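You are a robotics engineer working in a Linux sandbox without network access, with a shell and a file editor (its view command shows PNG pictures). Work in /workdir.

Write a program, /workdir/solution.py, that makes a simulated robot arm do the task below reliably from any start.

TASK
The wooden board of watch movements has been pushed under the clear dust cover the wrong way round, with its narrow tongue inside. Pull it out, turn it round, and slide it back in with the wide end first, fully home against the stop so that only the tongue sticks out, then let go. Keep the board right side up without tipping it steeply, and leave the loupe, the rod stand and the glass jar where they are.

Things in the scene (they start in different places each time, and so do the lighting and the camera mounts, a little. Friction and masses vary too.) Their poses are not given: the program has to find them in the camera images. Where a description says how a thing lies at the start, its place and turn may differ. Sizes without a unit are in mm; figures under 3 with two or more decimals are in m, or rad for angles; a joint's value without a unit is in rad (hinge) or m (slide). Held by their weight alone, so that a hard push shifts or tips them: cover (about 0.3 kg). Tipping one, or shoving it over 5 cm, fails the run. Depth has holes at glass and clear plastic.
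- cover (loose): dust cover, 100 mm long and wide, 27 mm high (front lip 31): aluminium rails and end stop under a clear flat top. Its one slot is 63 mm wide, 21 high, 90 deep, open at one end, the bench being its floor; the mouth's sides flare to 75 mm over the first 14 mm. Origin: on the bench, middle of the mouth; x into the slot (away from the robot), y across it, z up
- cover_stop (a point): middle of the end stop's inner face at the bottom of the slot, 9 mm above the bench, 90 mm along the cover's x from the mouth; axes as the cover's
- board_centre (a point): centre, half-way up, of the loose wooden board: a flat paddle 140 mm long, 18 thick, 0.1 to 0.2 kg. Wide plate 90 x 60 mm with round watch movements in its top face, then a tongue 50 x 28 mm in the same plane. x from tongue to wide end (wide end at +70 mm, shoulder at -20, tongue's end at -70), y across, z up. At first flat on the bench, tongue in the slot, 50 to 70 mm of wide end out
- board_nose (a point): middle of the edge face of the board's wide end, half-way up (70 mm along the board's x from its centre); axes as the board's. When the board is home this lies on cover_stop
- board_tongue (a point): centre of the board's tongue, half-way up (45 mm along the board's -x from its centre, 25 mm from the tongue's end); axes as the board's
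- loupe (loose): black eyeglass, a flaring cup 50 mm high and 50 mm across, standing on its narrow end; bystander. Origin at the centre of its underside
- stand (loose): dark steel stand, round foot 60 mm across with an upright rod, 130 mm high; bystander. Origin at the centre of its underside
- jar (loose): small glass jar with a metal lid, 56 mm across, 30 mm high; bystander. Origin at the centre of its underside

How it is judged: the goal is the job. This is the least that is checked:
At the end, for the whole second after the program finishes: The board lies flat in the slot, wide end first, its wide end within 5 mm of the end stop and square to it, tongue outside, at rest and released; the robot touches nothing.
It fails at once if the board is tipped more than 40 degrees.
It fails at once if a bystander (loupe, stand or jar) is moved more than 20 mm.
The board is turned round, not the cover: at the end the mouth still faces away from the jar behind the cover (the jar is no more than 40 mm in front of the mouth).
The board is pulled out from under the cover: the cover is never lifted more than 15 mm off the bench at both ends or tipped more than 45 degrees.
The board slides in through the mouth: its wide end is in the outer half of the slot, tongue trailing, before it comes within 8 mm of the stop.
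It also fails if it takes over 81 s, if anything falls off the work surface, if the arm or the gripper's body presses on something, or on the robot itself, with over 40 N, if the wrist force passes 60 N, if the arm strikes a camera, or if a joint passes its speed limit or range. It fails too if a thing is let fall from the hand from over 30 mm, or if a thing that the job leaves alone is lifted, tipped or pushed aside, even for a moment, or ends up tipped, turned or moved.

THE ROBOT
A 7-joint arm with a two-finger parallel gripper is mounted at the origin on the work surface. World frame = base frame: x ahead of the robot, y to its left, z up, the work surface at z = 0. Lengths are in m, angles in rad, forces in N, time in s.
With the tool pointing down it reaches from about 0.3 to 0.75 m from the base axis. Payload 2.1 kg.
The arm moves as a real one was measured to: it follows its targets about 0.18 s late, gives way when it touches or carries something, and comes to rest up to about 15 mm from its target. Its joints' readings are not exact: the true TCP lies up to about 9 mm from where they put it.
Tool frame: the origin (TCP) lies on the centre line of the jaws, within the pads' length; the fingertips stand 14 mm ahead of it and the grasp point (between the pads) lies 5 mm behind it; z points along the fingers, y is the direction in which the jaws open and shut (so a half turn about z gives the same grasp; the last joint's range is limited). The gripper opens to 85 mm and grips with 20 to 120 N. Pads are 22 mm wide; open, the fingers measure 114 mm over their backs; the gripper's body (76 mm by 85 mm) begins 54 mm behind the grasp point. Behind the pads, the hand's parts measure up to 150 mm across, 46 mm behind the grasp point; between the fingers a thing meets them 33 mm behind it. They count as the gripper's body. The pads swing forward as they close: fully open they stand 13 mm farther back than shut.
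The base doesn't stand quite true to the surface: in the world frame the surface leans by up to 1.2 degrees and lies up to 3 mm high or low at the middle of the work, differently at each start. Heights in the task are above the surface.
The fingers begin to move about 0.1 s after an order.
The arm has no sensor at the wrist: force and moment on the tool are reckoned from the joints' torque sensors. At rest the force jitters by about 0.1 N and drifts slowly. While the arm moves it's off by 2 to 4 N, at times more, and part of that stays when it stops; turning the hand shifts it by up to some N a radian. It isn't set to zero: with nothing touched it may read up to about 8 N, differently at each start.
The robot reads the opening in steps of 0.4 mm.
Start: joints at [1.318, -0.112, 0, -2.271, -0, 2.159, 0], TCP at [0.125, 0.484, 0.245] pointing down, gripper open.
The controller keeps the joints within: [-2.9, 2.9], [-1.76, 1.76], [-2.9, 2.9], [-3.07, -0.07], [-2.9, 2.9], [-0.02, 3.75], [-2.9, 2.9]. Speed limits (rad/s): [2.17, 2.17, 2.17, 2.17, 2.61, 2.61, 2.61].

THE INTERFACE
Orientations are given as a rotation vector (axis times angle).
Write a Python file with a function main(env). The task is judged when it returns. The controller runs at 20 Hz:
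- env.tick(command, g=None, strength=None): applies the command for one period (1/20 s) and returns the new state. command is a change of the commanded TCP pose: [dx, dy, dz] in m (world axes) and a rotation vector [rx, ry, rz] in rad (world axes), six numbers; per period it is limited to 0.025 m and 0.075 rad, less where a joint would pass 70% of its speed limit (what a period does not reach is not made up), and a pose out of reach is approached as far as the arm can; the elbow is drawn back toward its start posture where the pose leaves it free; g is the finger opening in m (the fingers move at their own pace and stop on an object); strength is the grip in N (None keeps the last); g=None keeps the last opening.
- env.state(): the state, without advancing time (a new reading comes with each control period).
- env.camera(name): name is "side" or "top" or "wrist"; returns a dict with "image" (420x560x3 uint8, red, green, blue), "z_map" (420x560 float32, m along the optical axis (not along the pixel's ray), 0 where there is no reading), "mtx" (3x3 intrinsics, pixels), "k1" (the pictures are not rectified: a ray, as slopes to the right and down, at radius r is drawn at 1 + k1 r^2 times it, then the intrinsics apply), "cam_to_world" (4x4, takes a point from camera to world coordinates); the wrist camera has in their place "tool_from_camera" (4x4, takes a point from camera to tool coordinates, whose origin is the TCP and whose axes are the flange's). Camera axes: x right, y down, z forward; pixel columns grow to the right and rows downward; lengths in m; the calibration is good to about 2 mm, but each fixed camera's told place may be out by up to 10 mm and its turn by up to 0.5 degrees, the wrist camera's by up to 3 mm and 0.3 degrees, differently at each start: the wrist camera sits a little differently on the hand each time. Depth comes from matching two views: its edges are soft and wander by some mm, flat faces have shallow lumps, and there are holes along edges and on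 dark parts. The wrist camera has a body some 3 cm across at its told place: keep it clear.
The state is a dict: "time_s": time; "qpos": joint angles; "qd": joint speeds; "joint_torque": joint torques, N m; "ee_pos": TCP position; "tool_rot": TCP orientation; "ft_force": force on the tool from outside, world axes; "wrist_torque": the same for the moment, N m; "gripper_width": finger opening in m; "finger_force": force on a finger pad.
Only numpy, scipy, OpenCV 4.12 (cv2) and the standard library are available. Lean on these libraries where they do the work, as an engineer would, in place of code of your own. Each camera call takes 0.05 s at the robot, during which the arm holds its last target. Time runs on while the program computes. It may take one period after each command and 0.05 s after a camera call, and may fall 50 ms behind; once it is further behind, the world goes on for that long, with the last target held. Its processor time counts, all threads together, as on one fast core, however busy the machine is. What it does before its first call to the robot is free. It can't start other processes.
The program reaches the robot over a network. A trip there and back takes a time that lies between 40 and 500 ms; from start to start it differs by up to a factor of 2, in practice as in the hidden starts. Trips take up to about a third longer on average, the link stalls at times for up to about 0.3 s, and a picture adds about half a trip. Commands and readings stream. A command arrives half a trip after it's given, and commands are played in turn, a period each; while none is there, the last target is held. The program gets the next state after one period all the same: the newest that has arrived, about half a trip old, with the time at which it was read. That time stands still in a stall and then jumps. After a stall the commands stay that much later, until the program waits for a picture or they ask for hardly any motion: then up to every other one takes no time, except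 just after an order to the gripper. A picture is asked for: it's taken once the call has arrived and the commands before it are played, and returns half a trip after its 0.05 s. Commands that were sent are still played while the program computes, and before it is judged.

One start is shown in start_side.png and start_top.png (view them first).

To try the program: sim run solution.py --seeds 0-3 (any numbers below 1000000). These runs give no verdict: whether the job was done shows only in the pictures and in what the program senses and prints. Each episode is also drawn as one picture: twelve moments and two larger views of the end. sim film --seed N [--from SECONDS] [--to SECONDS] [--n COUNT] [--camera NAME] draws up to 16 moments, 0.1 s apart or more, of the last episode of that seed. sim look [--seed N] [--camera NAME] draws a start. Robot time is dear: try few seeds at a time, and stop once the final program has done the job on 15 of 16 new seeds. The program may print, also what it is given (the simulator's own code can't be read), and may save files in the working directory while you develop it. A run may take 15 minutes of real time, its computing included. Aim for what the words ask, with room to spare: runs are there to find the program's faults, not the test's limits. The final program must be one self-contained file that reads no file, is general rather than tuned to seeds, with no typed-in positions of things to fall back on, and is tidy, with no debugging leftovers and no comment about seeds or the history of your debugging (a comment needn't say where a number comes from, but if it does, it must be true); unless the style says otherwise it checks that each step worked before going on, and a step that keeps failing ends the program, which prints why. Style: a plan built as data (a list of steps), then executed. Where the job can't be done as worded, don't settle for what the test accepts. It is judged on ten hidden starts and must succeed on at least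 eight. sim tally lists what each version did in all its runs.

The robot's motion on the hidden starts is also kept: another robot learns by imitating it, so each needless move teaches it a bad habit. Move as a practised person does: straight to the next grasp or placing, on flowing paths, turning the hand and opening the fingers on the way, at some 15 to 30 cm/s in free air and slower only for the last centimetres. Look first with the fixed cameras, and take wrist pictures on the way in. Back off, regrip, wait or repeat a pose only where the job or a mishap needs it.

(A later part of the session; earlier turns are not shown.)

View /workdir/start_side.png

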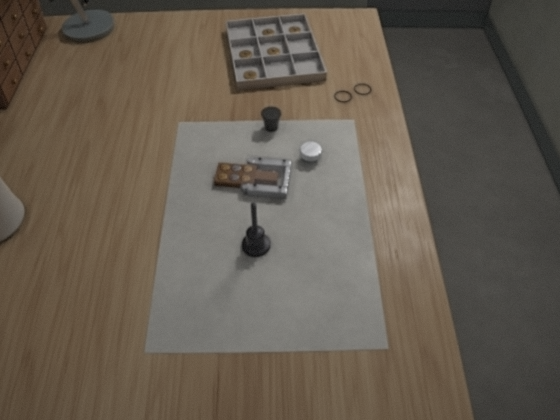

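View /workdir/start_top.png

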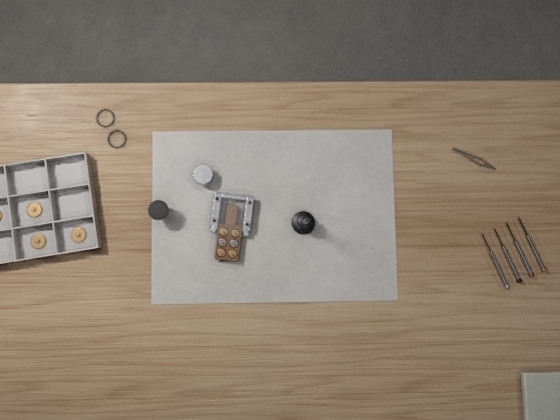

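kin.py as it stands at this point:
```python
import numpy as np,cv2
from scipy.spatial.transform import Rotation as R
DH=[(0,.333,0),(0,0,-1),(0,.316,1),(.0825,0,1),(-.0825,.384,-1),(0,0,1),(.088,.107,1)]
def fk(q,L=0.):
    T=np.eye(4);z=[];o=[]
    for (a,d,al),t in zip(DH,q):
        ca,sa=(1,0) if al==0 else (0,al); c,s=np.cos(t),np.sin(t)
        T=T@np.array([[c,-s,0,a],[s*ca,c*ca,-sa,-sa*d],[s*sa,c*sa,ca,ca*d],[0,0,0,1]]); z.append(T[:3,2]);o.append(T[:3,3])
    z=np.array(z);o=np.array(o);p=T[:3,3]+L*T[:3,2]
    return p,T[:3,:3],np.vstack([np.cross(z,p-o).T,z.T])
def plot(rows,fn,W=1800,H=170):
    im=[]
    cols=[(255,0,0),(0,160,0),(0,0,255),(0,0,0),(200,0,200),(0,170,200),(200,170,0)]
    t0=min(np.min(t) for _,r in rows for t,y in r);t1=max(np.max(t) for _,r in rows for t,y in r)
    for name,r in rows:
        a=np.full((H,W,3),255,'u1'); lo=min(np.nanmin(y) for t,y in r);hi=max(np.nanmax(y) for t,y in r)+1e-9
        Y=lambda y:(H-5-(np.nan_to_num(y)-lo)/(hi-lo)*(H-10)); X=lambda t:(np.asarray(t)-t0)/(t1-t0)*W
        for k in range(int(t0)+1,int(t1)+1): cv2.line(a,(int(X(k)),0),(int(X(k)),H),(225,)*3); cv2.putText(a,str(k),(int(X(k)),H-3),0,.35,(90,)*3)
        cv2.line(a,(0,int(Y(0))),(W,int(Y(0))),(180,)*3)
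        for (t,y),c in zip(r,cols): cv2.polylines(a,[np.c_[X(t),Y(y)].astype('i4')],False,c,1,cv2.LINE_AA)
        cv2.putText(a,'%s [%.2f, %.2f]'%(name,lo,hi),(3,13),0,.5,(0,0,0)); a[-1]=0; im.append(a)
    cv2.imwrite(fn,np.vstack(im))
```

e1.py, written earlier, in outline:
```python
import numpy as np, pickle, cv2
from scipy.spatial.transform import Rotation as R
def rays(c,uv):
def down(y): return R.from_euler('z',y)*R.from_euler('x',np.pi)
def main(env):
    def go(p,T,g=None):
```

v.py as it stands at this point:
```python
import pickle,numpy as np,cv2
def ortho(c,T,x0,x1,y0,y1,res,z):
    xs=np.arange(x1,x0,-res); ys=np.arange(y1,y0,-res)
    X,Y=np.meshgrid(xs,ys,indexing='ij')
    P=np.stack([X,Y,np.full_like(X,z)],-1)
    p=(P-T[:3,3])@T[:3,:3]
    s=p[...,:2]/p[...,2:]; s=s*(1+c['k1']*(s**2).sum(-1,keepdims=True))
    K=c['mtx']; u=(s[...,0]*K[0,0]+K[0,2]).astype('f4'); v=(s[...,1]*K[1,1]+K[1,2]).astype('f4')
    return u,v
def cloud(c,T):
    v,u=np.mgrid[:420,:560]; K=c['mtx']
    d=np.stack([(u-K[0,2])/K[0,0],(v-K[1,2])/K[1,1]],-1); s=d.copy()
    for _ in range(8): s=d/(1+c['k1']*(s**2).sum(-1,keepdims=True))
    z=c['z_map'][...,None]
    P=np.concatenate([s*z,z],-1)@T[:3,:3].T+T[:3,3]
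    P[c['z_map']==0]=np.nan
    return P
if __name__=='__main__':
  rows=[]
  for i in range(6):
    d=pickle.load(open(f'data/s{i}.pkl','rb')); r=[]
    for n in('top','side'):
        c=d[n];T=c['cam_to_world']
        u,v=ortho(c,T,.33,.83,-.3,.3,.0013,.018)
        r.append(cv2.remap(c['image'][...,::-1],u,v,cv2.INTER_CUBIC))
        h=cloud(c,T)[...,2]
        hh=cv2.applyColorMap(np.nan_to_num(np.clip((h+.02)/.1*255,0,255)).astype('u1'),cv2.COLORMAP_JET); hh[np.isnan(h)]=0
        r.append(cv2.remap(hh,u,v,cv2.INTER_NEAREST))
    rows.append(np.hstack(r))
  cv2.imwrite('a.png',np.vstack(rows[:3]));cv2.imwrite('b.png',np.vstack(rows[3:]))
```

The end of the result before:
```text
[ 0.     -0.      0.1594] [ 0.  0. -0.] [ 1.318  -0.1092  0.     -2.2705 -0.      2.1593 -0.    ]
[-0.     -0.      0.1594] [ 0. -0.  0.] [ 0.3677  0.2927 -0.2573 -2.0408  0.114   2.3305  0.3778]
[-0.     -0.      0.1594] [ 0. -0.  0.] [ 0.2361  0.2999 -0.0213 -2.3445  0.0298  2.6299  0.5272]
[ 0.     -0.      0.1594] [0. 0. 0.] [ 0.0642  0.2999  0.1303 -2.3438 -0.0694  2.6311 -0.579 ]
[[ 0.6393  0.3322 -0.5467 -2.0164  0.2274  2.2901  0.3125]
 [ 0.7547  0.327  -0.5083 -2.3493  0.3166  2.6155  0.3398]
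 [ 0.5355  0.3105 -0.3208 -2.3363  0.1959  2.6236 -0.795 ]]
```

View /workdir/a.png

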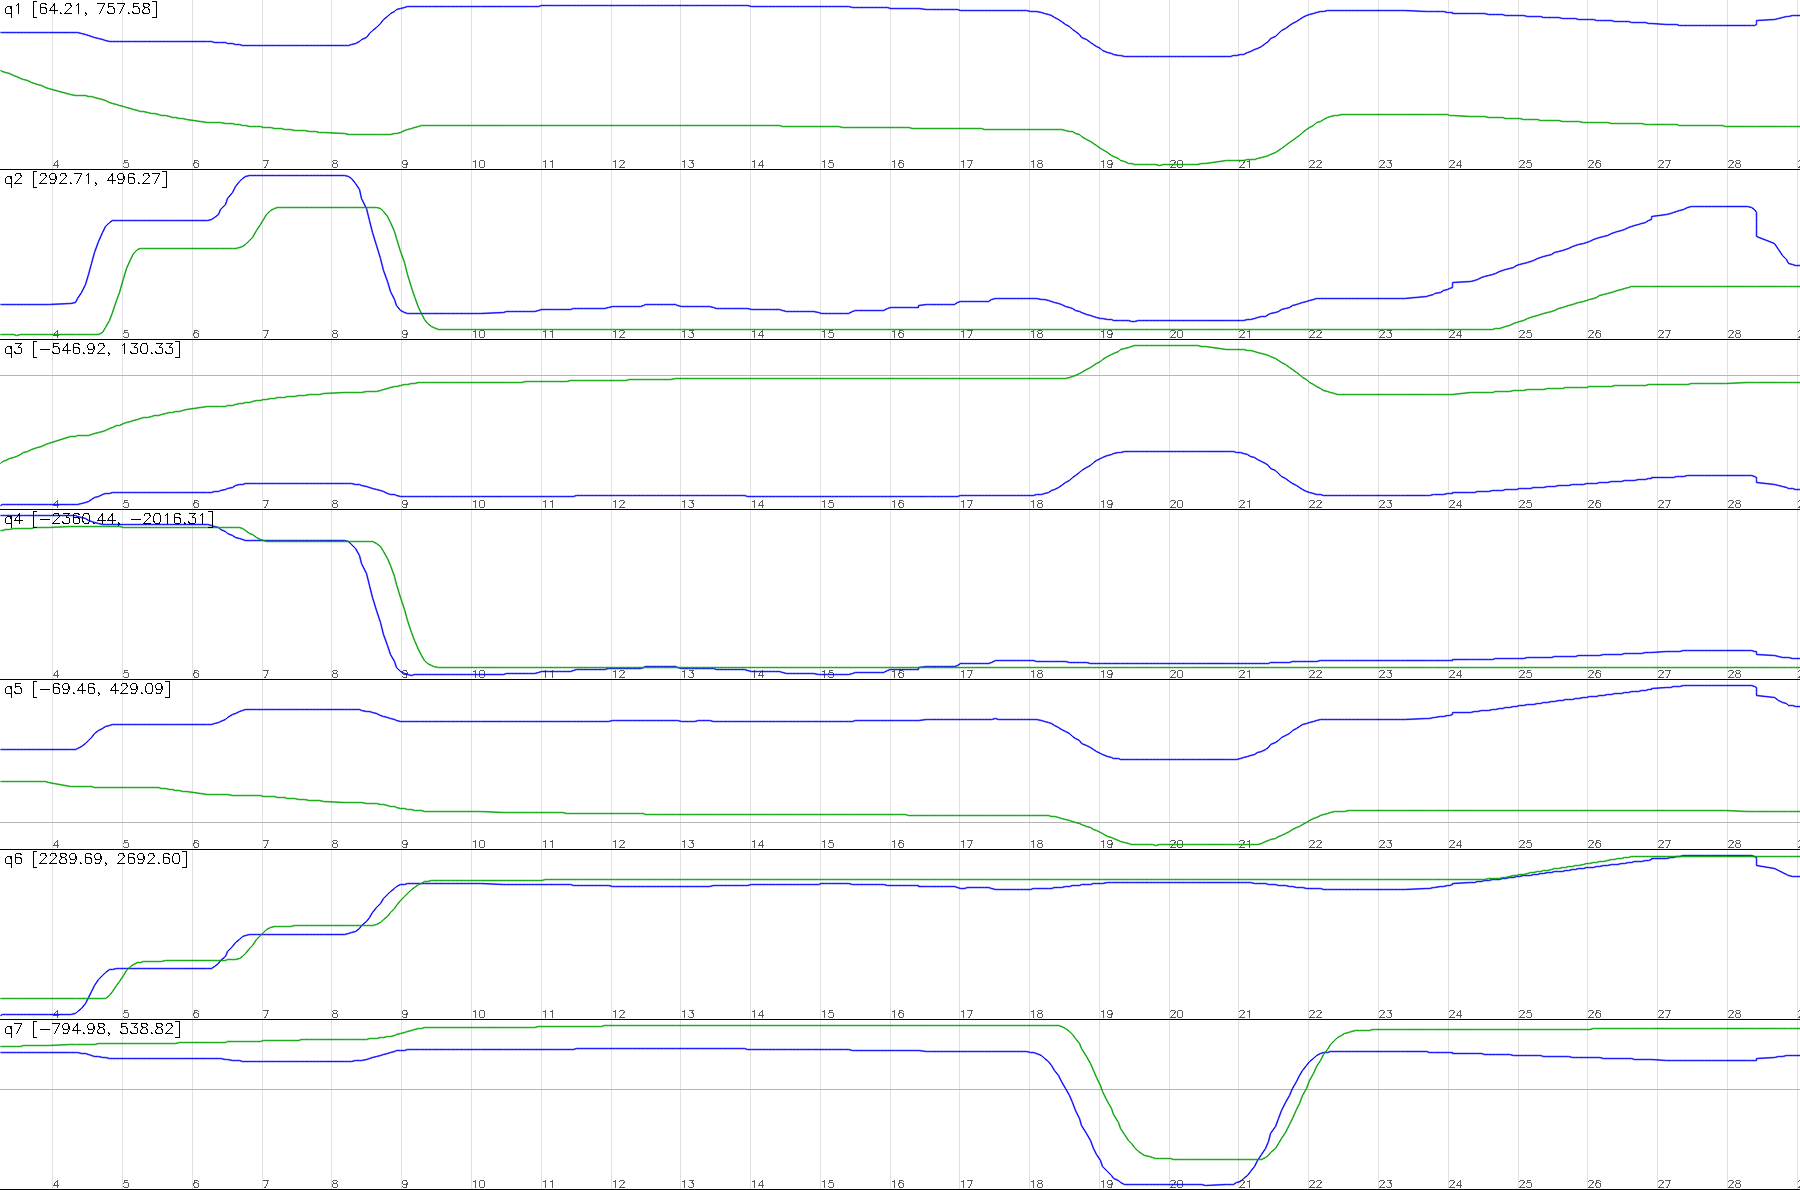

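```bash
cd /workdir; cat > v2.py <<'E'
import pickle
from kin import *
from e1 import down
np.set_printoptions(precision=4,suppress=True,linewidth=200)
log,pics=pickle.load(open('data/e1_95397.pkl','rb'))
L=.1594
q0=np.array([1.318,-.112,0,-2.271,0,2.159,0])
qm=np.array([s['qpos'] for c,s in log]);t=np.array([s['time_s'] for c,s in log]);qd=np.array([s['qd'] for c,s in log])
def ik(g):
  q=qm[0].copy();Q=[]
  for c,s in log:
    for k in range(3):
        p,M,J=fk(q,L);e=np.r_[c[:3]-p,(down(c[3])*R.from_matrix(M).inv()).as_rotvec()];P=np.linalg.pinv(J)
        q=q+P@e+(np.eye(7)-P@J)[:,2]*(-q[2])*g*(k==0)
    Q.append(q)
  return np.array(Q)
best=min((np.abs(ik(g)[:-8,2]-qm[8:,2]).mean(),g) for g in (.04,.05,.06,.07,.08,.1));print(best)
Q=ik(best[1])
Kq=np.diag([40,30,50,25,35,25,10]);Dq=np.diag([4,6,5,5,3,2,1]);Kx=np.diag([750]*3+[15]*3);Dx=np.diag([37]*3+[2]*3)
out={}
for d in (4,5,6):
    tau=[]
    for i in range(len(t)):
        J=fk(qm[i],0)[2]; tau.append((J.T@Kx@J+Kq)@(Q[max(i-d,0)]-qm[i])-(J.T@Dx@J+Dq)@qd[i])
    out[d]=np.clip(tau,-5,5)
plot([('q%d'%(i+1),[(t,out[d][:,i]) for d in (4,5,6)]+[(t,np.tanh(qd[:,i]*50))]) for i in range(7)],'a.png')
plot([('q%d'%(i+1),[(t[8:],np.clip((Q[:-8,i]-qm[8:,i])*1e3,-30,30)),(t,10*np.tanh(qd[:,i]*50))]) for i in range(7)],'b.png')
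E
python3 v2.py
```

View /workdir/a.png

```text
(np.float64(0.008905435172535996), 0.04)
```

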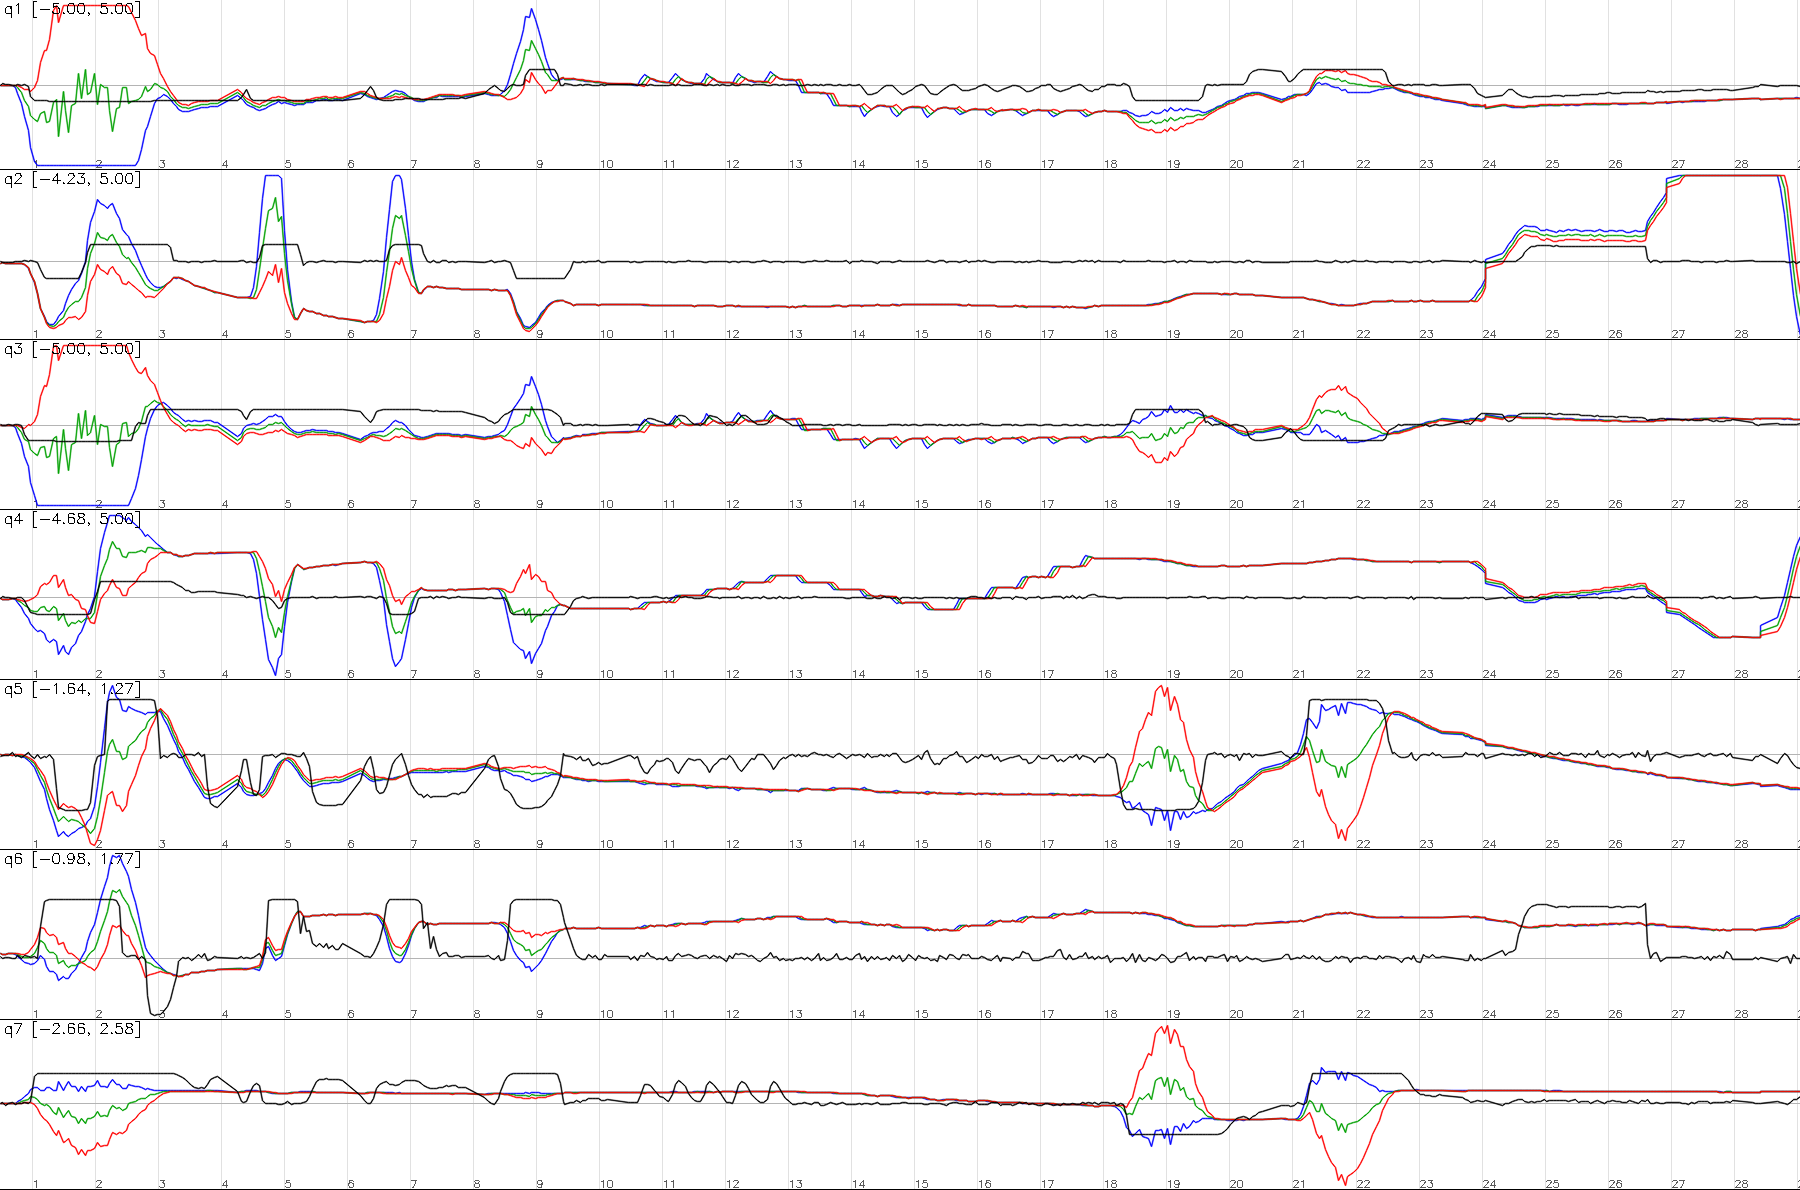

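```bash
cd /workdir; which gcc cc g++ clang; cat > sid.py <<'E'
import pickle,sys
from kin import *
from e1 import down
np.set_printoptions(precision=3,suppress=True,linewidth=200)
L=.1594
MS=[4.97,.647,3.23,3.59,1.226,1.667,.736+1.1]
COM=[(.004,.002,-.048),(-.003,-.029,.003),(.0275,.039,-.0665),(-.053,.104,.027),(-.012,.041,-.038),(.06,-.014,-.0105),(0,0,.02)]
IN=[.02,.02,.03,.025,.025,.004,.01]
def mass(q):
    T=np.eye(4);z=[];o=[];M=np.zeros((7,7));g=np.zeros(7)
    for i,((a,d,al),t) in enumerate(zip(DH,q)):
        ca,sa=(1,0) if al==0 else (0,al); c,s=np.cos(t),np.sin(t)
        T=T@np.array([[c,-s,0,a],[s*ca,c*ca,-sa,-sa*d],[s*sa,c*sa,ca,ca*d],[0,0,0,1]]); z.append(T[:3,2]);o.append(T[:3,3])
        Z=np.array(z);Jv=np.cross(Z,T[:3,:3]@COM[i]+T[:3,3]-np.array(o))
        M[:i+1,:i+1]+=MS[i]*Jv@Jv.T+IN[i]*Z@Z.T
    return M
def ik(cmds,q,g,w):
  Q=[];q0=q.copy()
  for pc,rc in cmds:
    for k in range(3):
        p,M,J=fk(q,L);e=np.r_[pc-p,(rc*R.from_matrix(M).inv()).as_rotvec()];P=np.linalg.pinv(J)
        q=q+P@e+(np.eye(7)-P@J)@(w*(q0-q))*g*(k==0)
    Q.append(q)
  return np.array(Q)
if __name__=='__main__':
  log,pics=pickle.load(open('data/e1_95397.pkl','rb'))
  qm=np.array([s['qpos'] for c,s in log]);t=np.array([s['time_s'] for c,s in log])
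  cm=[(c[:3],down(c[3])) for c,s in log]
  for w in ([0,0,1,0,0,0,0],[0,1,1,1,0,0,0],[0,1,1,1,1,1,0],[0,0,1,0,1,0,0]):
    for g in (.025,.03,.04,.045,.05):
        Q=ik(cm,qm[0],g,np.array(w)); print(w,g,np.abs(Q[:-7]-qm[7:]).mean(0)*1e3,(Q[:-7,2]-qm[7:,2])[40::50]*1e3)
  print(t[:12],t[66:76],[s['time_s'] for c,s in pics])
E
python3 sid.py
```

```text
[0, 0, 1, 0, 0, 0, 0] 0.025 [35.063 16.048 34.528 12.98  14.441 11.721 11.539] [-33.08  -81.818 -74.957 -59.863 -37.271 -20.894  -4.025  22.062  15.078   5.337]
[0, 0, 1, 0, 0, 0, 0] 0.03 [22.441 16.147 21.617 13.04  10.805 11.911 11.273] [-16.37  -48.111 -44.187 -33.13  -17.669  -6.903   5.42   18.765  16.973   9.015]
[0, 0, 1, 0, 0, 0, 0] 0.04 [10.654 16.183  8.513 13.085 13.337 12.081 17.532] [14.922  6.082 -1.227 -1.229  2.385  5.621 12.535  5.848 18.116 14.078]
[0, 0, 1, 0, 0, 0, 0] 0.045 [15.149 16.171 13.42  13.09  16.953 12.115 20.254] [29.561 27.686 13.506  7.905  7.139  8.169 13.601 -1.156 18.932 16.384]
[0, 0, 1, 0, 0, 0, 0] 0.05 [20.775 16.169 19.216 13.09  19.918 12.133 22.487] [43.566 46.275 25.009 14.216 10.021  9.587 14.011 -7.882 20.133 18.629]
[0, 1, 1, 1, 0, 0, 0] 0.025 [26.059 16.212 25.386 13.036 11.791 11.892 11.063] [-30.862 -60.853 -48.372 -37.599 -21.517  -9.95    3.333  20.812  16.737   8.49 ]
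[0, 1, 1, 1, 0, 0, 0] 0.03 [15.667 16.257 13.857 13.075 10.271 12.029 13.539] [-13.845 -26.918 -19.967 -14.983  -6.174   0.308   9.707  14.518  17.566  11.69 ]
[0, 1, 1, 1, 0, 0, 0] 0.04 [15.384 16.23  13.181 13.097 17.394 12.136 20.409] [17.957 26.249 17.486  9.905  7.951  8.479 13.727 -1.195 18.95  17.019]
[0, 1, 1, 1, 0, 0, 0] 0.045 [21.288 16.216 19.509 13.095 20.553 12.154 22.82 ] [32.807 46.9   29.56  16.355 10.843  9.902 14.102 -8.753 20.327 19.535]
[0, 1, 1, 1, 0, 0, 0] 0.05 [26.359 16.215 24.773 13.09  23.15  12.161 24.796] [ 46.998  64.378  38.623  20.506  12.402  10.614  14.106 -15.748  22.145  21.919]
[0, 1, 1, 1, 1, 1, 0] 0.025 [17.736 16.348 15.744 13.078 11.562 12.042 13.347] [-27.249 -37.634 -19.475 -13.658  -5.175   0.99   10.115  12.619  17.561  13.818]
[0, 1, 1, 1, 1, 1, 0] 0.03 [11.085 16.341  8.673 13.097 14.283 12.126 17.728] [-9.75  -3.852  5.24   3.185  4.617  6.744 13.023  2.921 18.396 17.249]
[0, 1, 1, 1, 1, 1, 0] 0.04 [23.03  16.271 20.935 13.098 21.9   12.183 23.692] [ 22.837  47.46   35.306  19.347  12.002  10.454  14.067 -15.423  22.084  23.388]
[0, 1, 1, 1, 1, 1, 0] 0.045 [28.259 16.259 26.492 13.091 24.563 12.188 25.786] [ 38.002  66.765  44.168  22.823  13.082  10.938  13.878 -23.294  24.791  26.018]
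[0, 1, 1, 1, 1, 1, 0] 0.05 [32.685 16.259 31.105 13.084 26.795 12.187 27.503] [ 52.462  82.777  50.448  24.748  13.481  11.144  13.567 -30.275  27.814  28.301]
[0, 0, 1, 0, 1, 0, 0] 0.025 [21.593 16.298 20.082 13.058 12.214 11.975 12.27 ] [-29.054 -52.948 -33.377 -22.551 -10.171  -1.824   8.591  13.643  17.269  13.358]
[0, 0, 1, 0, 1, 0, 0] 0.03 [13.074 16.315 10.792 13.086 12.276 12.085 16.015] [-11.8   -18.993  -6.667  -3.431   1.391   5.15   12.306   4.569  18.142  16.808]
[0, 0, 1, 0, 1, 0, 0] 0.04 [19.82  16.258 17.695 13.096 20.128 12.168 22.409] [ 20.38   33.653  27.172  15.978  10.794   9.988  13.982 -13.371  21.497  22.883]
[0, 0, 1, 0, 1, 0, 0] 0.045 [25.42  16.241 23.624 13.091 23.005 12.18  24.661] [ 35.378  53.882  37.609  20.503  12.385  10.695  13.902 -21.217  24.018  25.507]
[0, 0, 1, 0, 1, 0, 0] 0.05 [30.158 16.239 28.545 13.085 25.39  12.183 26.51 ] [ 49.691  70.889  45.225  23.189  13.101  11.018  13.648 -28.224  26.88   27.805]
[0.492 0.533 0.583 0.625 0.683 0.733 0.775 0.825 0.883 0.942 0.983 1.033] [3.783 3.833 3.892 3.942 4.258 4.317 4.358 4.408 4.467 4.508] [0.4333, 4.2083, 6.1667, 8.1333, 10.4083, 20.775, 23.625, 28.2417]
which: no gcc in (/usr/local/sbin:/usr/local/bin:/usr/sbin:/usr/bin:/sbin:/bin)
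which: no cc in (/usr/local/sbin:/usr/local/bin:/usr/sbin:/usr/bin:/sbin:/bin)
which: no g++ in (/usr/local/sbin:/usr/local/bin:/usr/sbin:/usr/bin:/sbin:/bin)
which: no clang in (/usr/local/sbin:/usr/local/bin:/usr/sbin:/usr/bin:/sbin:/bin)
```

```bash
cd /workdir; cat > sid2.py <<'E'
from sid import *
from scipy.optimize import least_squares
log,pics=pickle.load(open('data/e1_95397.pkl','rb'));log=log[:486]
qm=np.array([s['qpos'] for c,s in log]);t=np.array([s['time_s'] for c,s in log])
cm=[(c[:3],down(c[3])) for c,s in log]
tp=np.array([s['time_s'] for c,s in pics]);seg=np.searchsorted(tp,t)-1
tc=np.array([tp[seg[i]]+.05*(i-np.argmax(seg==seg[i])) for i in range(len(t))])+.128
Qa=ik(cm,qm[0],.035,np.array([0,0,1,0,0,0,0]));Qb=ik(cm,qm[0],.04,np.array([0,0,1,0,0,0,0]));Qc=ik(cm,qm[0],.027,np.array([0,1,1,1,1,1,0]))
dt=.005;ts=np.arange(.4,t[-1],dt)
Ms=np.array([mass(q) for q in qm]);J0=np.array([fk(q,0)[2] for q in qm]);JL=np.array([fk(q,L)[2] for q in qm])
Kq=np.diag([40,30,50,25,35,25,10.]);Dq=np.diag([4,6,5,5,3,2,1.])
def sim(P):
    n=len(P);q=np.tile(qm[0],(n,1));v=np.zeros((n,7));f=np.zeros((n,7));out=[]
    F=np.abs(P[:,:7]);b=P[:,7:14];kx,kr,dx,dr,arm,dl,na,nb,kq,dq,lv=[x[:,None,None] for x in P[:,14:].T];last=-1
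    tk=np.c_[tc,tc+.05].ravel();ik_=np.c_[np.arange(len(tc))-1,np.arange(len(tc))].ravel().clip(0)
    for x in ts:
        i=min(np.searchsorted(t,x),len(t)-1)
        if i!=last:
            J=J0[i]+(JL[i]-J0[i])*lv;A=J[:,:3].transpose(0,2,1)@J[:,:3];B=J0[i][3:].T@J0[i][3:]
            K=Kq*kq+A*kx*750+B*kr*15;D=Dq*dq+A*dx*37+B*dr*2;M=Ms[i]+np.eye(7)*np.abs(arm);W=np.linalg.inv(M+dt*D);last=i
        u=np.interp(x-dl[:,0,0],tk,ik_);a=u.astype(int);a2=np.minimum(a+1,len(tc)-1);fr=(u-a)[:,None]
        g=lambda Q:Q[a]*(1-fr)+Q[a2]*fr
        c=g(Qa);c=c+na[:,0]*(g(Qb)-c)+nb[:,0]*(g(Qc)-c)
        v=(W@(M@v[...,None]+dt*(K@(c-q)[...,None]+(b+f)[...,None])))[...,0]
        for _ in range(3):
            for j in range(7):
                nf=np.clip(f[:,j]-v[:,j]/(dt*W[:,j,j]),-F[:,j],F[:,j]);v+=dt*W[:,:,j]*(nf-f[:,j])[:,None];f[:,j]=nf
        q=q+dt*v;out.append(q)
    o=np.array(out)[np.minimum(np.searchsorted(ts,t),len(ts)-1)]
    return np.einsum('tij,tnj->nti',JL,o-qm[:,None])*[1e3,1e3,1e3,200,200,200],o
p0=np.array([1,2.3,.6,2.3,.6,.6,.4]+[0]*7+[1,1,1,1,.1,0,0,0,1,1,0.]);sc=np.array([.5]*14+[.3]*4+[.1,.03,1,1,.1,.1,.5]);p=p0.copy()
def res(P): return np.c_[sim(P)[0].reshape(len(P),-1),(P-p0)/sc*2]
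for it in range(10):
    r=res(np.vstack([p+np.diag(sc*.05),p-np.diag(sc*.05),p]));n=len(p);Jr=(r[:n]-r[n:2*n]).T/.1
    c=np.array([p-sc*np.linalg.solve(Jr.T@Jr+l*np.eye(n),Jr.T@r[-1]) for l in (1,10,100,300,1e3,1e4,1e6)])
    e=(res(c)**2).mean(1);p=c[e.argmin()];print(e.min()**.5)
print(p[:7],p[7:14],p[14:]);r,o=sim(p[None]);print(r[0].std(0))
plot([('e%d'%i,[(t,r[0,:,i])]) for i in range(6)],'a.png')
E
time python3 sid2.py
```

```text
0.8345577561045395
0.557578525413525
0.49996831288564164
0.49859467193574075
0.4985265265130582
0.4985237086898867
0.4985233847610433
0.4985233753201465
0.4985233747767266
0.4985233742931255
[0.73  1.134 0.596 1.037 0.712 0.539 0.495] [ 0.404  0.798  0.17  -0.493 -0.033  0.016  0.114] [0.532 0.963 1.188 1.101 0.082 0.075 0.085 2.765 0.877 0.925 0.031]
[0.44  0.491 0.762 0.237 0.111 0.347]

real	0m25.701s
user	0m26.106s
sys	0m0.107s
```

```bash
cd /workdir; cat > v3.py <<'E'
import pickle,numpy as np,cv2
from scipy.spatial.transform import Rotation as R
from v import *
np.set_printoptions(precision=4,suppress=True,linewidth=200)
log,pics=pickle.load(open('data/e1_95397.pkl','rb'))
for c,s in pics[1:]:
    T=np.eye(4);T[:3,:3]=R.from_rotvec(s['tool_rot']).as_matrix();T[:3,3]=s['ee_pos'];T=T@c['tool_from_camera']
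    P=cloud(c,T).reshape(-1,3);P=P[np.isfinite(P[:,2])];A=np.c_[P[:,0]-.5,P[:,1]-.1,np.ones(len(P))];m=abs(P[:,2]-np.median(P[:,2]))<.005
    for _ in range(3): w=np.linalg.lstsq(A[m],P[m,2])[0];h=P[:,2]-A@w;m=abs(h)<.002
    print(w,h[m].std(),np.median(h[(h>.014)&(h<.022)]),s['ee_pos'])
c,s=pics[1]
im=c['image'][...,::-1];f=cv2.GaussianBlur(im.astype('f4'),(0,0),.8);ch=(f[...,2]-f[...,0])/(f.sum(-1)+30)
z=lambda a:cv2.resize(a[160:420,130:350],None,fx=3,fy=3,interpolation=cv2.INTER_CUBIC)
b=cv2.convertScaleAbs(im,alpha=1.6);o=b.copy();o[c['z_map']==0,1]=200
top=np.hstack([z(b),z(o),z(cv2.applyColorMap(np.clip(ch*1000+50,0,255).astype('u1'),cv2.COLORMAP_JET))])
r=[]
for i in range(6):
    im=cv2.convertScaleAbs(pickle.load(open(f'data/s{i}.pkl','rb'))['wrist']['image'][...,::-1],alpha=1.6)
    r.append(cv2.resize(np.vstack([im[280:390,30:140],im[280:390,345:455]]),None,fx=3,fy=3,interpolation=cv2.INTER_CUBIC))
cv2.imwrite('a.png',np.vstack([top,np.hstack(r)]))
E
python3 v3.py
```

View /workdir/a.png

```text
[ 0.0132 -0.0025  0.0086] 0.0007027758968575905 0.017873874494984038 [0.5898 0.073  0.1449]
[ 0.0141 -0.0021  0.0087] 0.0006622319639190924 0.01785940972027055 [0.5893 0.0724 0.0836]
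[ 0.0146 -0.0016  0.009 ] 0.0006436591858008114 0.017764093766099356 [0.5814 0.0759 0.0471]
[0.0146 0.0015 0.0097] 0.0006355211587344851 0.018330277619087284 [0.5007 0.1066 0.0448]
[0.0191 0.0028 0.0096] 0.0006437981964026693 0.017764977504570505 [0.503  0.1024 0.0461]
[0.014  0.0018 0.0097] 0.0006360988348580044 0.01811179161885493 [0.5032 0.0998 0.0456]
[0.014  0.0019 0.0096] 0.0006241605563393597 0.017889380295240988 [0.5016 0.1012 0.0221]
```

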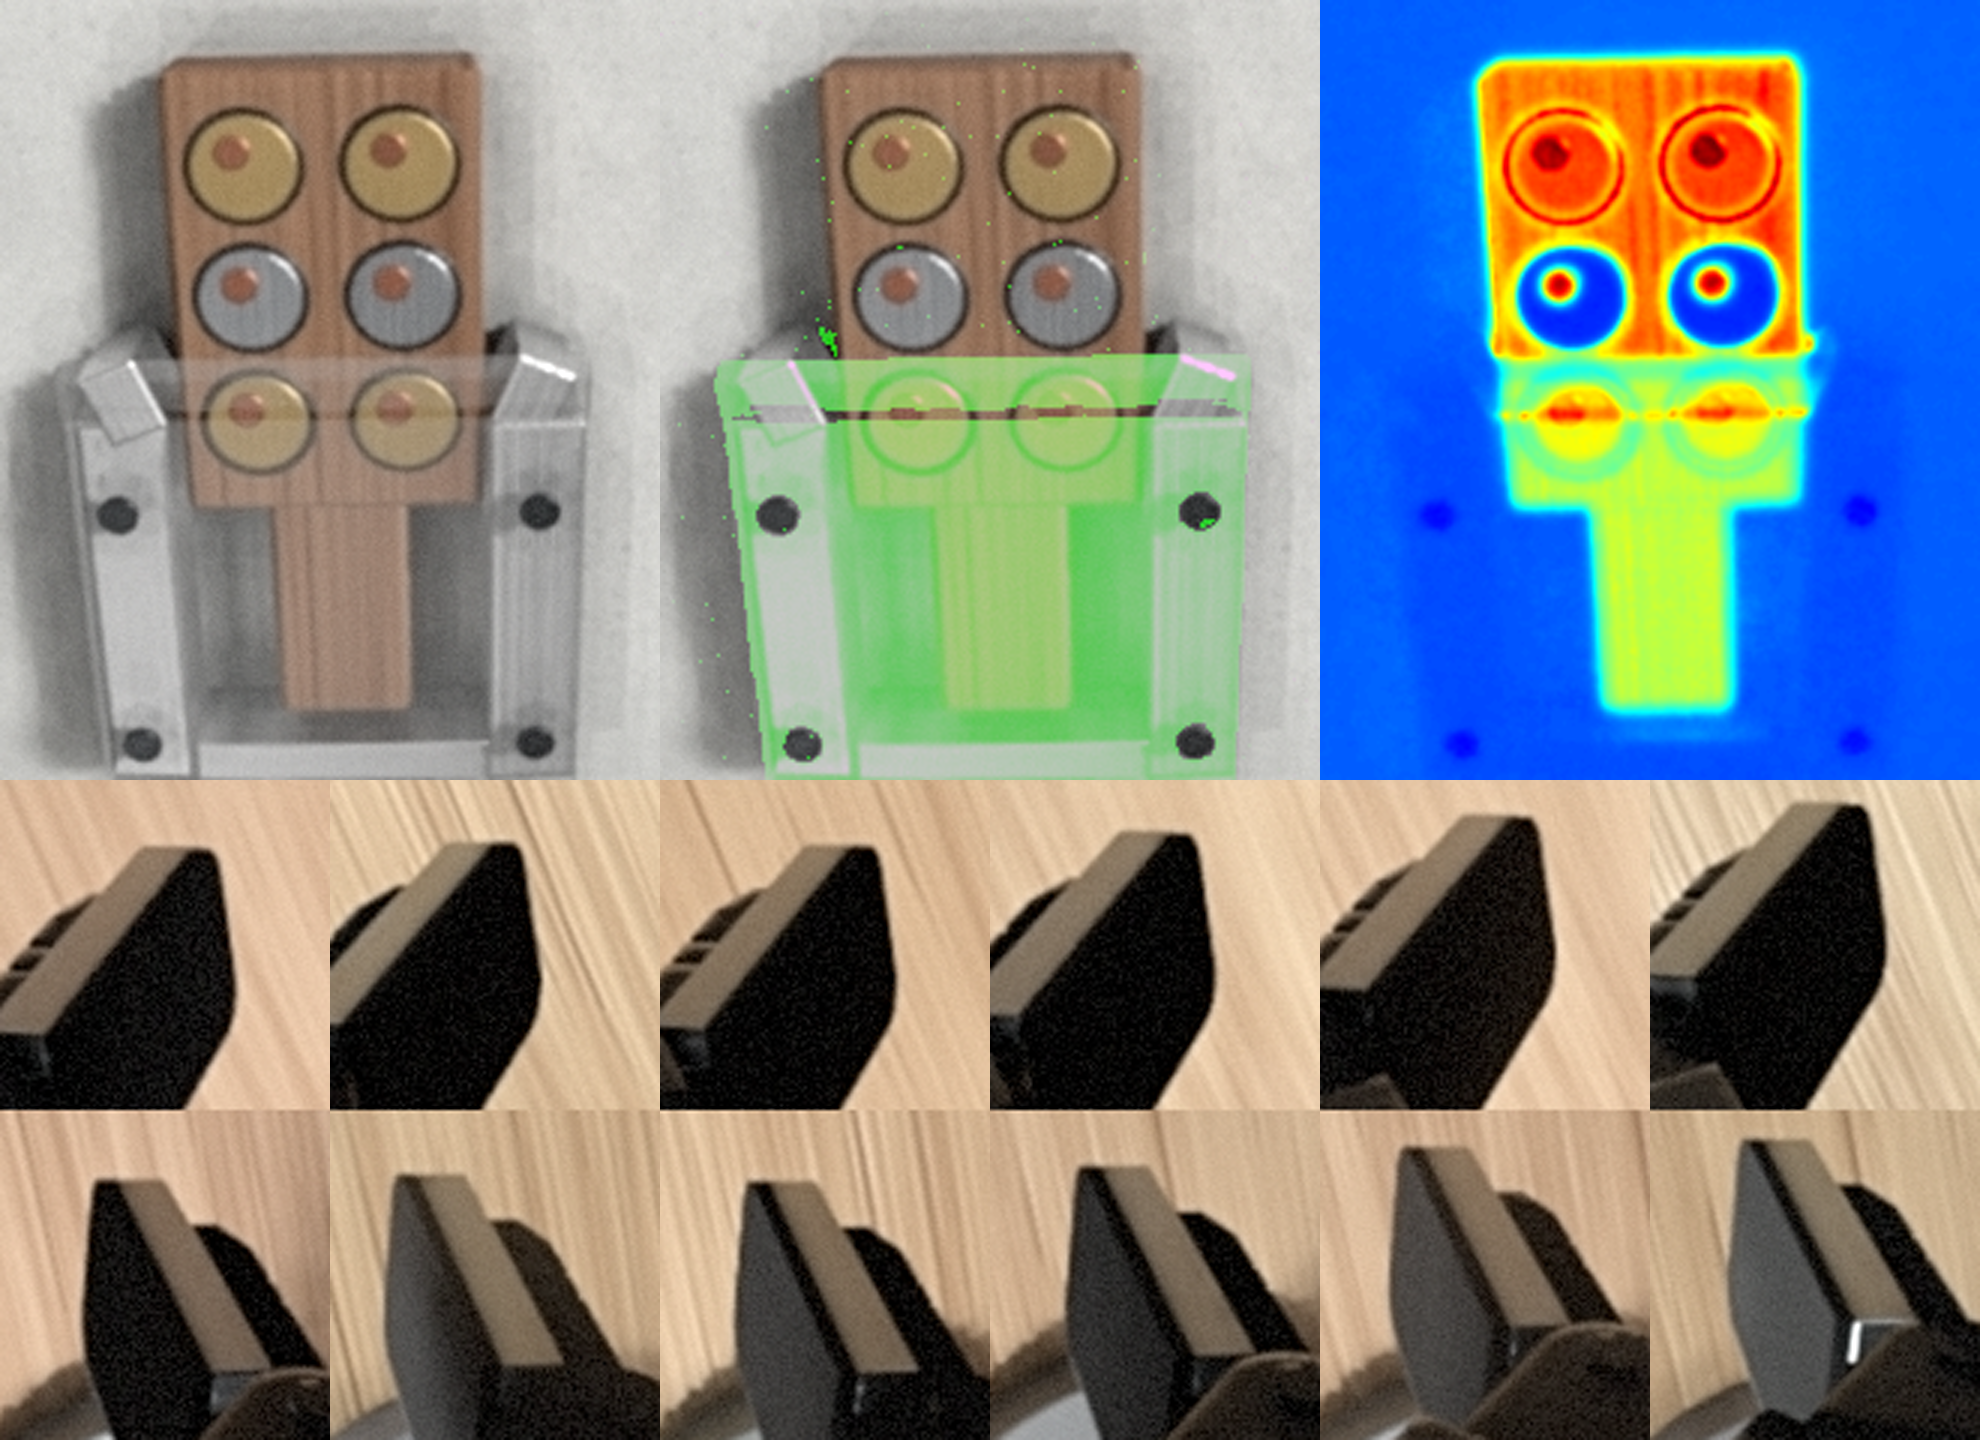

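```bash
cd /workdir; cat > v4.py <<'E'
import pickle,numpy as np,cv2
from scipy.spatial.transform import Rotation as R
from v import *
from e1 import rays
np.set_printoptions(precision=2,suppress=True,linewidth=200)
log,pics=pickle.load(open('data/e1_95397.pkl','rb'))
def plane(c,T,ce,r):
    P=cloud(c,T).reshape(-1,3);P=P[np.isfinite(P[:,2])];P=P[np.hypot(*(P[:,:2]-ce).T)<r];A=np.c_[P[:,:2],np.ones(len(P))];m=abs(P[:,2]-np.median(P[:,2]))<.007
    for _ in range(3): w=np.linalg.lstsq(A[m],P[m,2])[0];h=P[:,2]-A@w;m=abs(h)<2.5*h[m].std()
    B=np.eye(4);B[:3,:3]=R.from_rotvec([w[1],-w[0],0]).as_matrix();B[2,3]=w[2];return np.linalg.inv(B)@T
def hit(c,T,uv,z):
    r=rays(c,uv)@T[:3,:3].T;return (T[:3,3]+r*((z-T[2,3])/r[:,2:]))[:,:2]
out=[]
for k in (1,2,3):
    c,s=pics[k];T=np.eye(4);T[:3,:3]=R.from_rotvec(s['tool_rot']).as_matrix();T[:3,3]=s['ee_pos'];T=plane(c,T@c['tool_from_camera'],[.58,.07],.15)
    if k==1:
        S=hit(c,T,np.array([[118,514],[540,511],[142,744],[535,742]])/3+[130-.33,160-.33],.028)
        ay=(S[1]-S[0]+S[3]-S[2]);ay/=np.linalg.norm(ay);ax=np.array([ay[1],-ay[0]]);o=S.mean(0)-.057*ax;print(np.arctan2(ax[1],ax[0]),o)
        loc=lambda P:(P-o)@np.c_[ax,ay]*1e3
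        print('screws',loc(S),[cloud(c,T)[v,u,2]*1e3 for u,v in ((169,331),(310,330))])
        for z in(.018,.021,.024):print('stop',z,loc(hit(c,T,np.array([[340,741]])/3+[130-.33,160-.33],z)))
        print('stop foot',loc(hit(c,T,np.array([[450,688]])/3+[130-.33,160-.33],0)))
    print('cam',loc(T[:2,3]),T[2,3])
    m=cv2.morphologyEx((c['z_map']==0).astype('u1'),cv2.MORPH_OPEN,np.ones((3,3)))
    fr=np.array([[u,250+np.argmax(m[250:,u])-.5] for u in range(180,300,20)])
    for z in(.027,.031):print('front',z,loc(hit(c,T,fr,z))[:,0])
    if k<3:
      vs=range(365,420,10) if k==2 else range(305,420,20)
      for z in (.021,.027):
        print('L',z,loc(hit(c,T,[[115+np.argmax(m[v,115:])-.5,v] for v in vs],z)).T,'R',loc(hit(c,T,[[360-np.argmax(m[v,360::-1])+.5,v] for v in vs],z))[:,1])
for i in range(6):
  d=pickle.load(open(f'data/s{i}.pkl','rb'))
  for n in ('top',):
    c=d[n];T=plane(c,c['cam_to_world'],[.6,0],.25)
    m=cv2.morphologyEx((c['z_map']==0).astype('u1'),cv2.MORPH_OPEN,np.ones((3,3)))
    for ct in cv2.findContours(m,cv2.RETR_EXTERNAL,cv2.CHAIN_APPROX_NONE)[0]:
        if cv2.contourArea(ct)>100: print(i,n,cv2.minAreaRect((hit(c,T,ct[:,0],.027)*1e3).astype('f4')))
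  c=d['wrist'];g=cv2.GaussianBlur(c['image'][...,0].astype('f4'),(0,0),.8);gx=cv2.Sobel(g,-1,1,0);gy=cv2.Sobel(g,-1,0,1);T=c['tool_from_camera']
  def pk(a):
    j=a[1:-1].argmax()+1;return j+.5*(a[j-1]-a[j+1])/(a[j-1]-2*a[j]+a[j+1])
  l=np.array([[85+pk(gx[v,85:125]),v] for v in range(310,328)]);r=np.array([[350+pk(-gx[v,350:390]),v] for v in range(310,328)])
  ul=int(l[0,0]);ur=int(r[0,0]);tl=[ul-10,275+pk(-gy[275:320,ul-14:ul-6].mean(1))];tr=[ur+10,275+pk(-gy[275:320,ur+6:ur+14].mean(1))]
  print('   fingers',hit(c,T,l,.001).mean(0)*1e3,hit(c,T,r,.001).mean(0)*1e3,hit(c,T,[tl,tr],.001)[:,0]*1e3)
for k in (3,4,5,6):
  c,s=pics[k];w=s['gripper_width'];g=cv2.GaussianBlur(c['image'][...,0].astype('f4'),(0,0),.8);gy=cv2.Sobel(g,-1,0,1)
  u={3:382,4:338,5:288,6:240}[k];v=275+pk(-gy[275:312,u-2:u+2].mean(1));r=rays(c,[[u,v]])[0]@T[:3,:3].T
  if k==3: X=T[0,3]+r[0]/r[2]*(.001-T[2,3])
  print(w,v,(T[2,3]+(X-T[0,3])*r[2]/r[0])*1e3)
E
python3 v4.py
```

```text
-0.3282984777289859 [0.62 0.06]
screws [[ 29.55 -40.98]
 [ 29.56  40.9 ]
 [ 84.45 -40.9 ]
 [ 84.44  40.98]] [np.float64(26.6301875645632), np.float64(28.519905151810992)]
stop 0.018 [[91.48 -0.24]]
stop 0.021 [[89.08 -0.01]]
stop 0.024 [[86.69  0.21]]
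stop foot [[91.21 23.93]]
cam [-105.3    18.54] 0.26459583665336817
front 0.027 [-2.63 -2.57 -3.1  -3.   -2.88 -3.35]
front 0.031 [-4.36 -4.3  -4.82 -4.72 -4.61 -5.07]
L 0.021 [[ 16.22  29.51  43.28  57.59  72.5   88.07]
 [-51.74 -51.8  -51.3  -51.45 -51.67 -51.29]] R [50.57 50.36 50.77 50.6  50.44 50.3 ]
L 0.027 [[ 13.23  26.19  39.62  53.58  68.12  83.31]
 [-50.01 -50.07 -49.58 -49.73 -49.94 -49.57]] R [49.78 49.58 49.98 49.81 49.65 49.51]
cam [-103.78   19.45] 0.20428581258725254
front 0.027 [-3.38 -3.94 -3.97 -3.97 -3.95 -4.37]
front 0.031 [-5.65 -6.19 -6.23 -6.23 -6.2  -6.62]
L 0.021 [[ 14.41  19.87  25.45  31.13  36.95  42.91]
 [-51.28 -50.99 -51.19 -50.92 -51.15 -51.4 ]] R [51.93 51.72 51.98 52.25 51.57 51.85]
L 0.027 [[ 10.54  15.82  21.22  26.71  32.35  38.11]
 [-48.97 -48.68 -48.88 -48.61 -48.84 -49.08]] R [50.87 50.66 50.91 51.17 50.52 50.79]
cam [-113.04   20.27] 0.16760910665664053
front 0.027 [ -4.72  -4.86 -20.85 -21.29  -5.02  -4.98]
front 0.031 [ -7.8   -7.94 -23.47 -23.9   -8.09  -8.05]
0 top ((665.953369140625, 43.30596160888672), (99.5794448852539, 101.22763061523438), 70.18832397460938)
0 top ((941.8269653320312, -431.51348876953125), (68.7324447631836, 15.664833068847656), 89.42749786376953)
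0 top ((943.6458740234375, -86.65572357177734), (17.066787719726562, 226.0800323486328), 0.8106967806816101)
0 top ((942.6526489257812, 224.88894653320312), (20.4104061126709, 129.42654418945312), 4.044580459594727)
0 top ((945.1241455078125, 340.3778991699219), (82.04513549804688, 20.030672073364258), 84.40205383300781)
0 top ((940.5189819335938, -612.820068359375), (17.297908782958984, 234.32406616210938), 0.7473755478858948)
0 top ((949.1649780273438, 524.2529907226562), (267.5989990234375, 23.438518524169922), 89.53166198730469)
0 top ((941.1663818359375, -292.205078125), (25.717134475708008, 175.53814697265625), 1.4100984334945679)
   fingers [-0.61 41.7 ] [ -0.94 -45.08] [-6.39 -6.4 ]
1 top ((590.760498046875, 254.19635009765625), (100.82030487060547, 100.31008911132812), 17.577335357666016)
1 top ((927.00390625, 206.12928771972656), (18.044818878173828, 90.68757629394531), 1.7859426736831665)
1 top ((929.4928588867188, 81.85236358642578), (116.95362091064453, 14.372532844543457), 85.93077087402344)
1 top ((930.8530883789062, 520.220703125), (311.0500183105469, 29.63104248046875), 89.6581039428711)
1 top ((927.8590087890625, -159.46060180664062), (335.093505859375, 24.11210823059082), 88.93248748779297)
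1 top ((926.7159423828125, -503.9027099609375), (93.87699127197266, 18.784433364868164), 88.90155029296875)
1 top ((929.946044921875, -404.984130859375), (94.076416015625, 16.10109519958496), 88.91239929199219)
1 top ((928.5237426757812, -653.5880126953125), (158.53382873535156, 23.001609802246094), 85.91431427001953)
   fingers [-0.55 44.51] [ -0.99 -41.92] [-6.9  -7.07]
2 top ((582.1646728515625, -160.9825439453125), (100.25463104248047, 101.7198715209961), 73.50241088867188)
2 top ((944.772705078125, -698.8756713867188), (104.52256774902344, 16.29412841796875), 89.48357391357422)
2 top ((945.6669921875, -503.54150390625), (255.14093017578125, 20.917545318603516), 89.7590103149414)
2 top ((950.0775146484375, -327.2197265625), (15.385562896728516, 66.7632064819336), 3.8468210697174072)
2 top ((945.2412109375, -136.8435821533203), (21.44491958618164, 156.9748077392578), 1.2102596759796143)
2 top ((947.5328369140625, 5.355022430419922), (21.3826961517334, 96.33160400390625), 1.234553337097168)
2 top ((947.5796508789062, 431.145751953125), (522.61669921875, 28.18189239501953), 89.8660659790039)
   fingers [-0.62 41.55] [ -0.96 -44.19] [-6.58 -6.24]
3 top ((96.687744140625, 618.72265625), (19.8867130279541, 79.52098083496094), 17.645740509033203)
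3 top ((615.1336669921875, -117.0926742553711), (101.27520751953125, 99.67774963378906), 3.2688043117523193)
3 top ((937.5428466796875, -608.4405517578125), (22.289146423339844, 182.06759643554688), 0.05537337437272072)
3 top ((939.5394897460938, -374.8185119628906), (254.902099609375, 18.556089401245117), 88.85282135009766)
3 top ((939.8408203125, -154.25469970703125), (166.70843505859375, 21.13033103942871), 88.32683563232422)
3 top ((939.6162109375, 254.90225219726562), (151.3958740234375, 20.638580322265625), 86.8648681640625)
3 top ((938.6273193359375, 474.8936767578125), (22.085582733154297, 270.41668701171875), 0.40091291069984436)
3 top ((937.593017578125, 695.2785034179688), (88.81103515625, 17.649127960205078), 83.94326782226562)
   fingers [-0.59 42.7 ] [ -0.96 -44.25] [-8.1  -7.99]
4 top ((697.349365234375, -7.978511810302734), (99.1347885131836, 101.31156158447266), 72.8086929321289)
4 top ((932.3917236328125, -196.18788146972656), (16.12337875366211, 70.12854766845703), 0.28446441888809204)
4 top ((932.19775390625, -465.5150146484375), (375.37396240234375, 26.340991973876953), 88.49044799804688)
4 top ((932.3732299804688, 39.32529067993164), (79.05635070800781, 20.063152313232422), 85.18563079833984)
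4 top ((934.3699951171875, 233.44876098632812), (24.23225212097168, 278.2117919921875), 1.4760159254074097)
4 top ((934.6995239257812, 520.372314453125), (22.924440383911133, 168.95504760742188), 1.3929201364517212)
4 top ((937.2130126953125, 699.9851684570312), (20.65310287475586, 90.0270767211914), 5.282337188720703)
   fingers [-0.63 41.22] [ -0.97 -43.28] [-10.08 -10.25]
5 top ((578.2921142578125, 72.86712646484375), (99.82256317138672, 101.21549987792969), 80.88583374023438)
5 top ((936.7239990234375, 611.127685546875), (58.250335693359375, 15.686545372009277), 89.36470031738281)
5 top ((933.21044921875, -332.4598388671875), (265.22833251953125, 21.28730583190918), 89.25912475585938)
5 top ((938.1351928710938, 58.95390319824219), (290.36639404296875, 21.166791915893555), 89.30123901367188)
5 top ((943.41845703125, 452.0584411621094), (19.70453453063965, 190.04693603515625), 0.2934363782405853)
5 top ((934.6130981445312, -530.2080688476562), (115.18570709228516, 18.67037010192871), 89.24259948730469)
5 top ((933.24072265625, -636.9938354492188), (74.11650848388672, 22.65665054321289), 81.91009521484375)
   fingers [-0.64 40.91] [ -0.96 -44.31] [-11.49 -11.11]
0.085355 302.81207650899887 1.0000000000000009
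0.059947 291.896795399487 9.246087199062586
0.028187 286.0081427646801 14.05285539526871
0.0 285.564990490675 14.431532198540042
```

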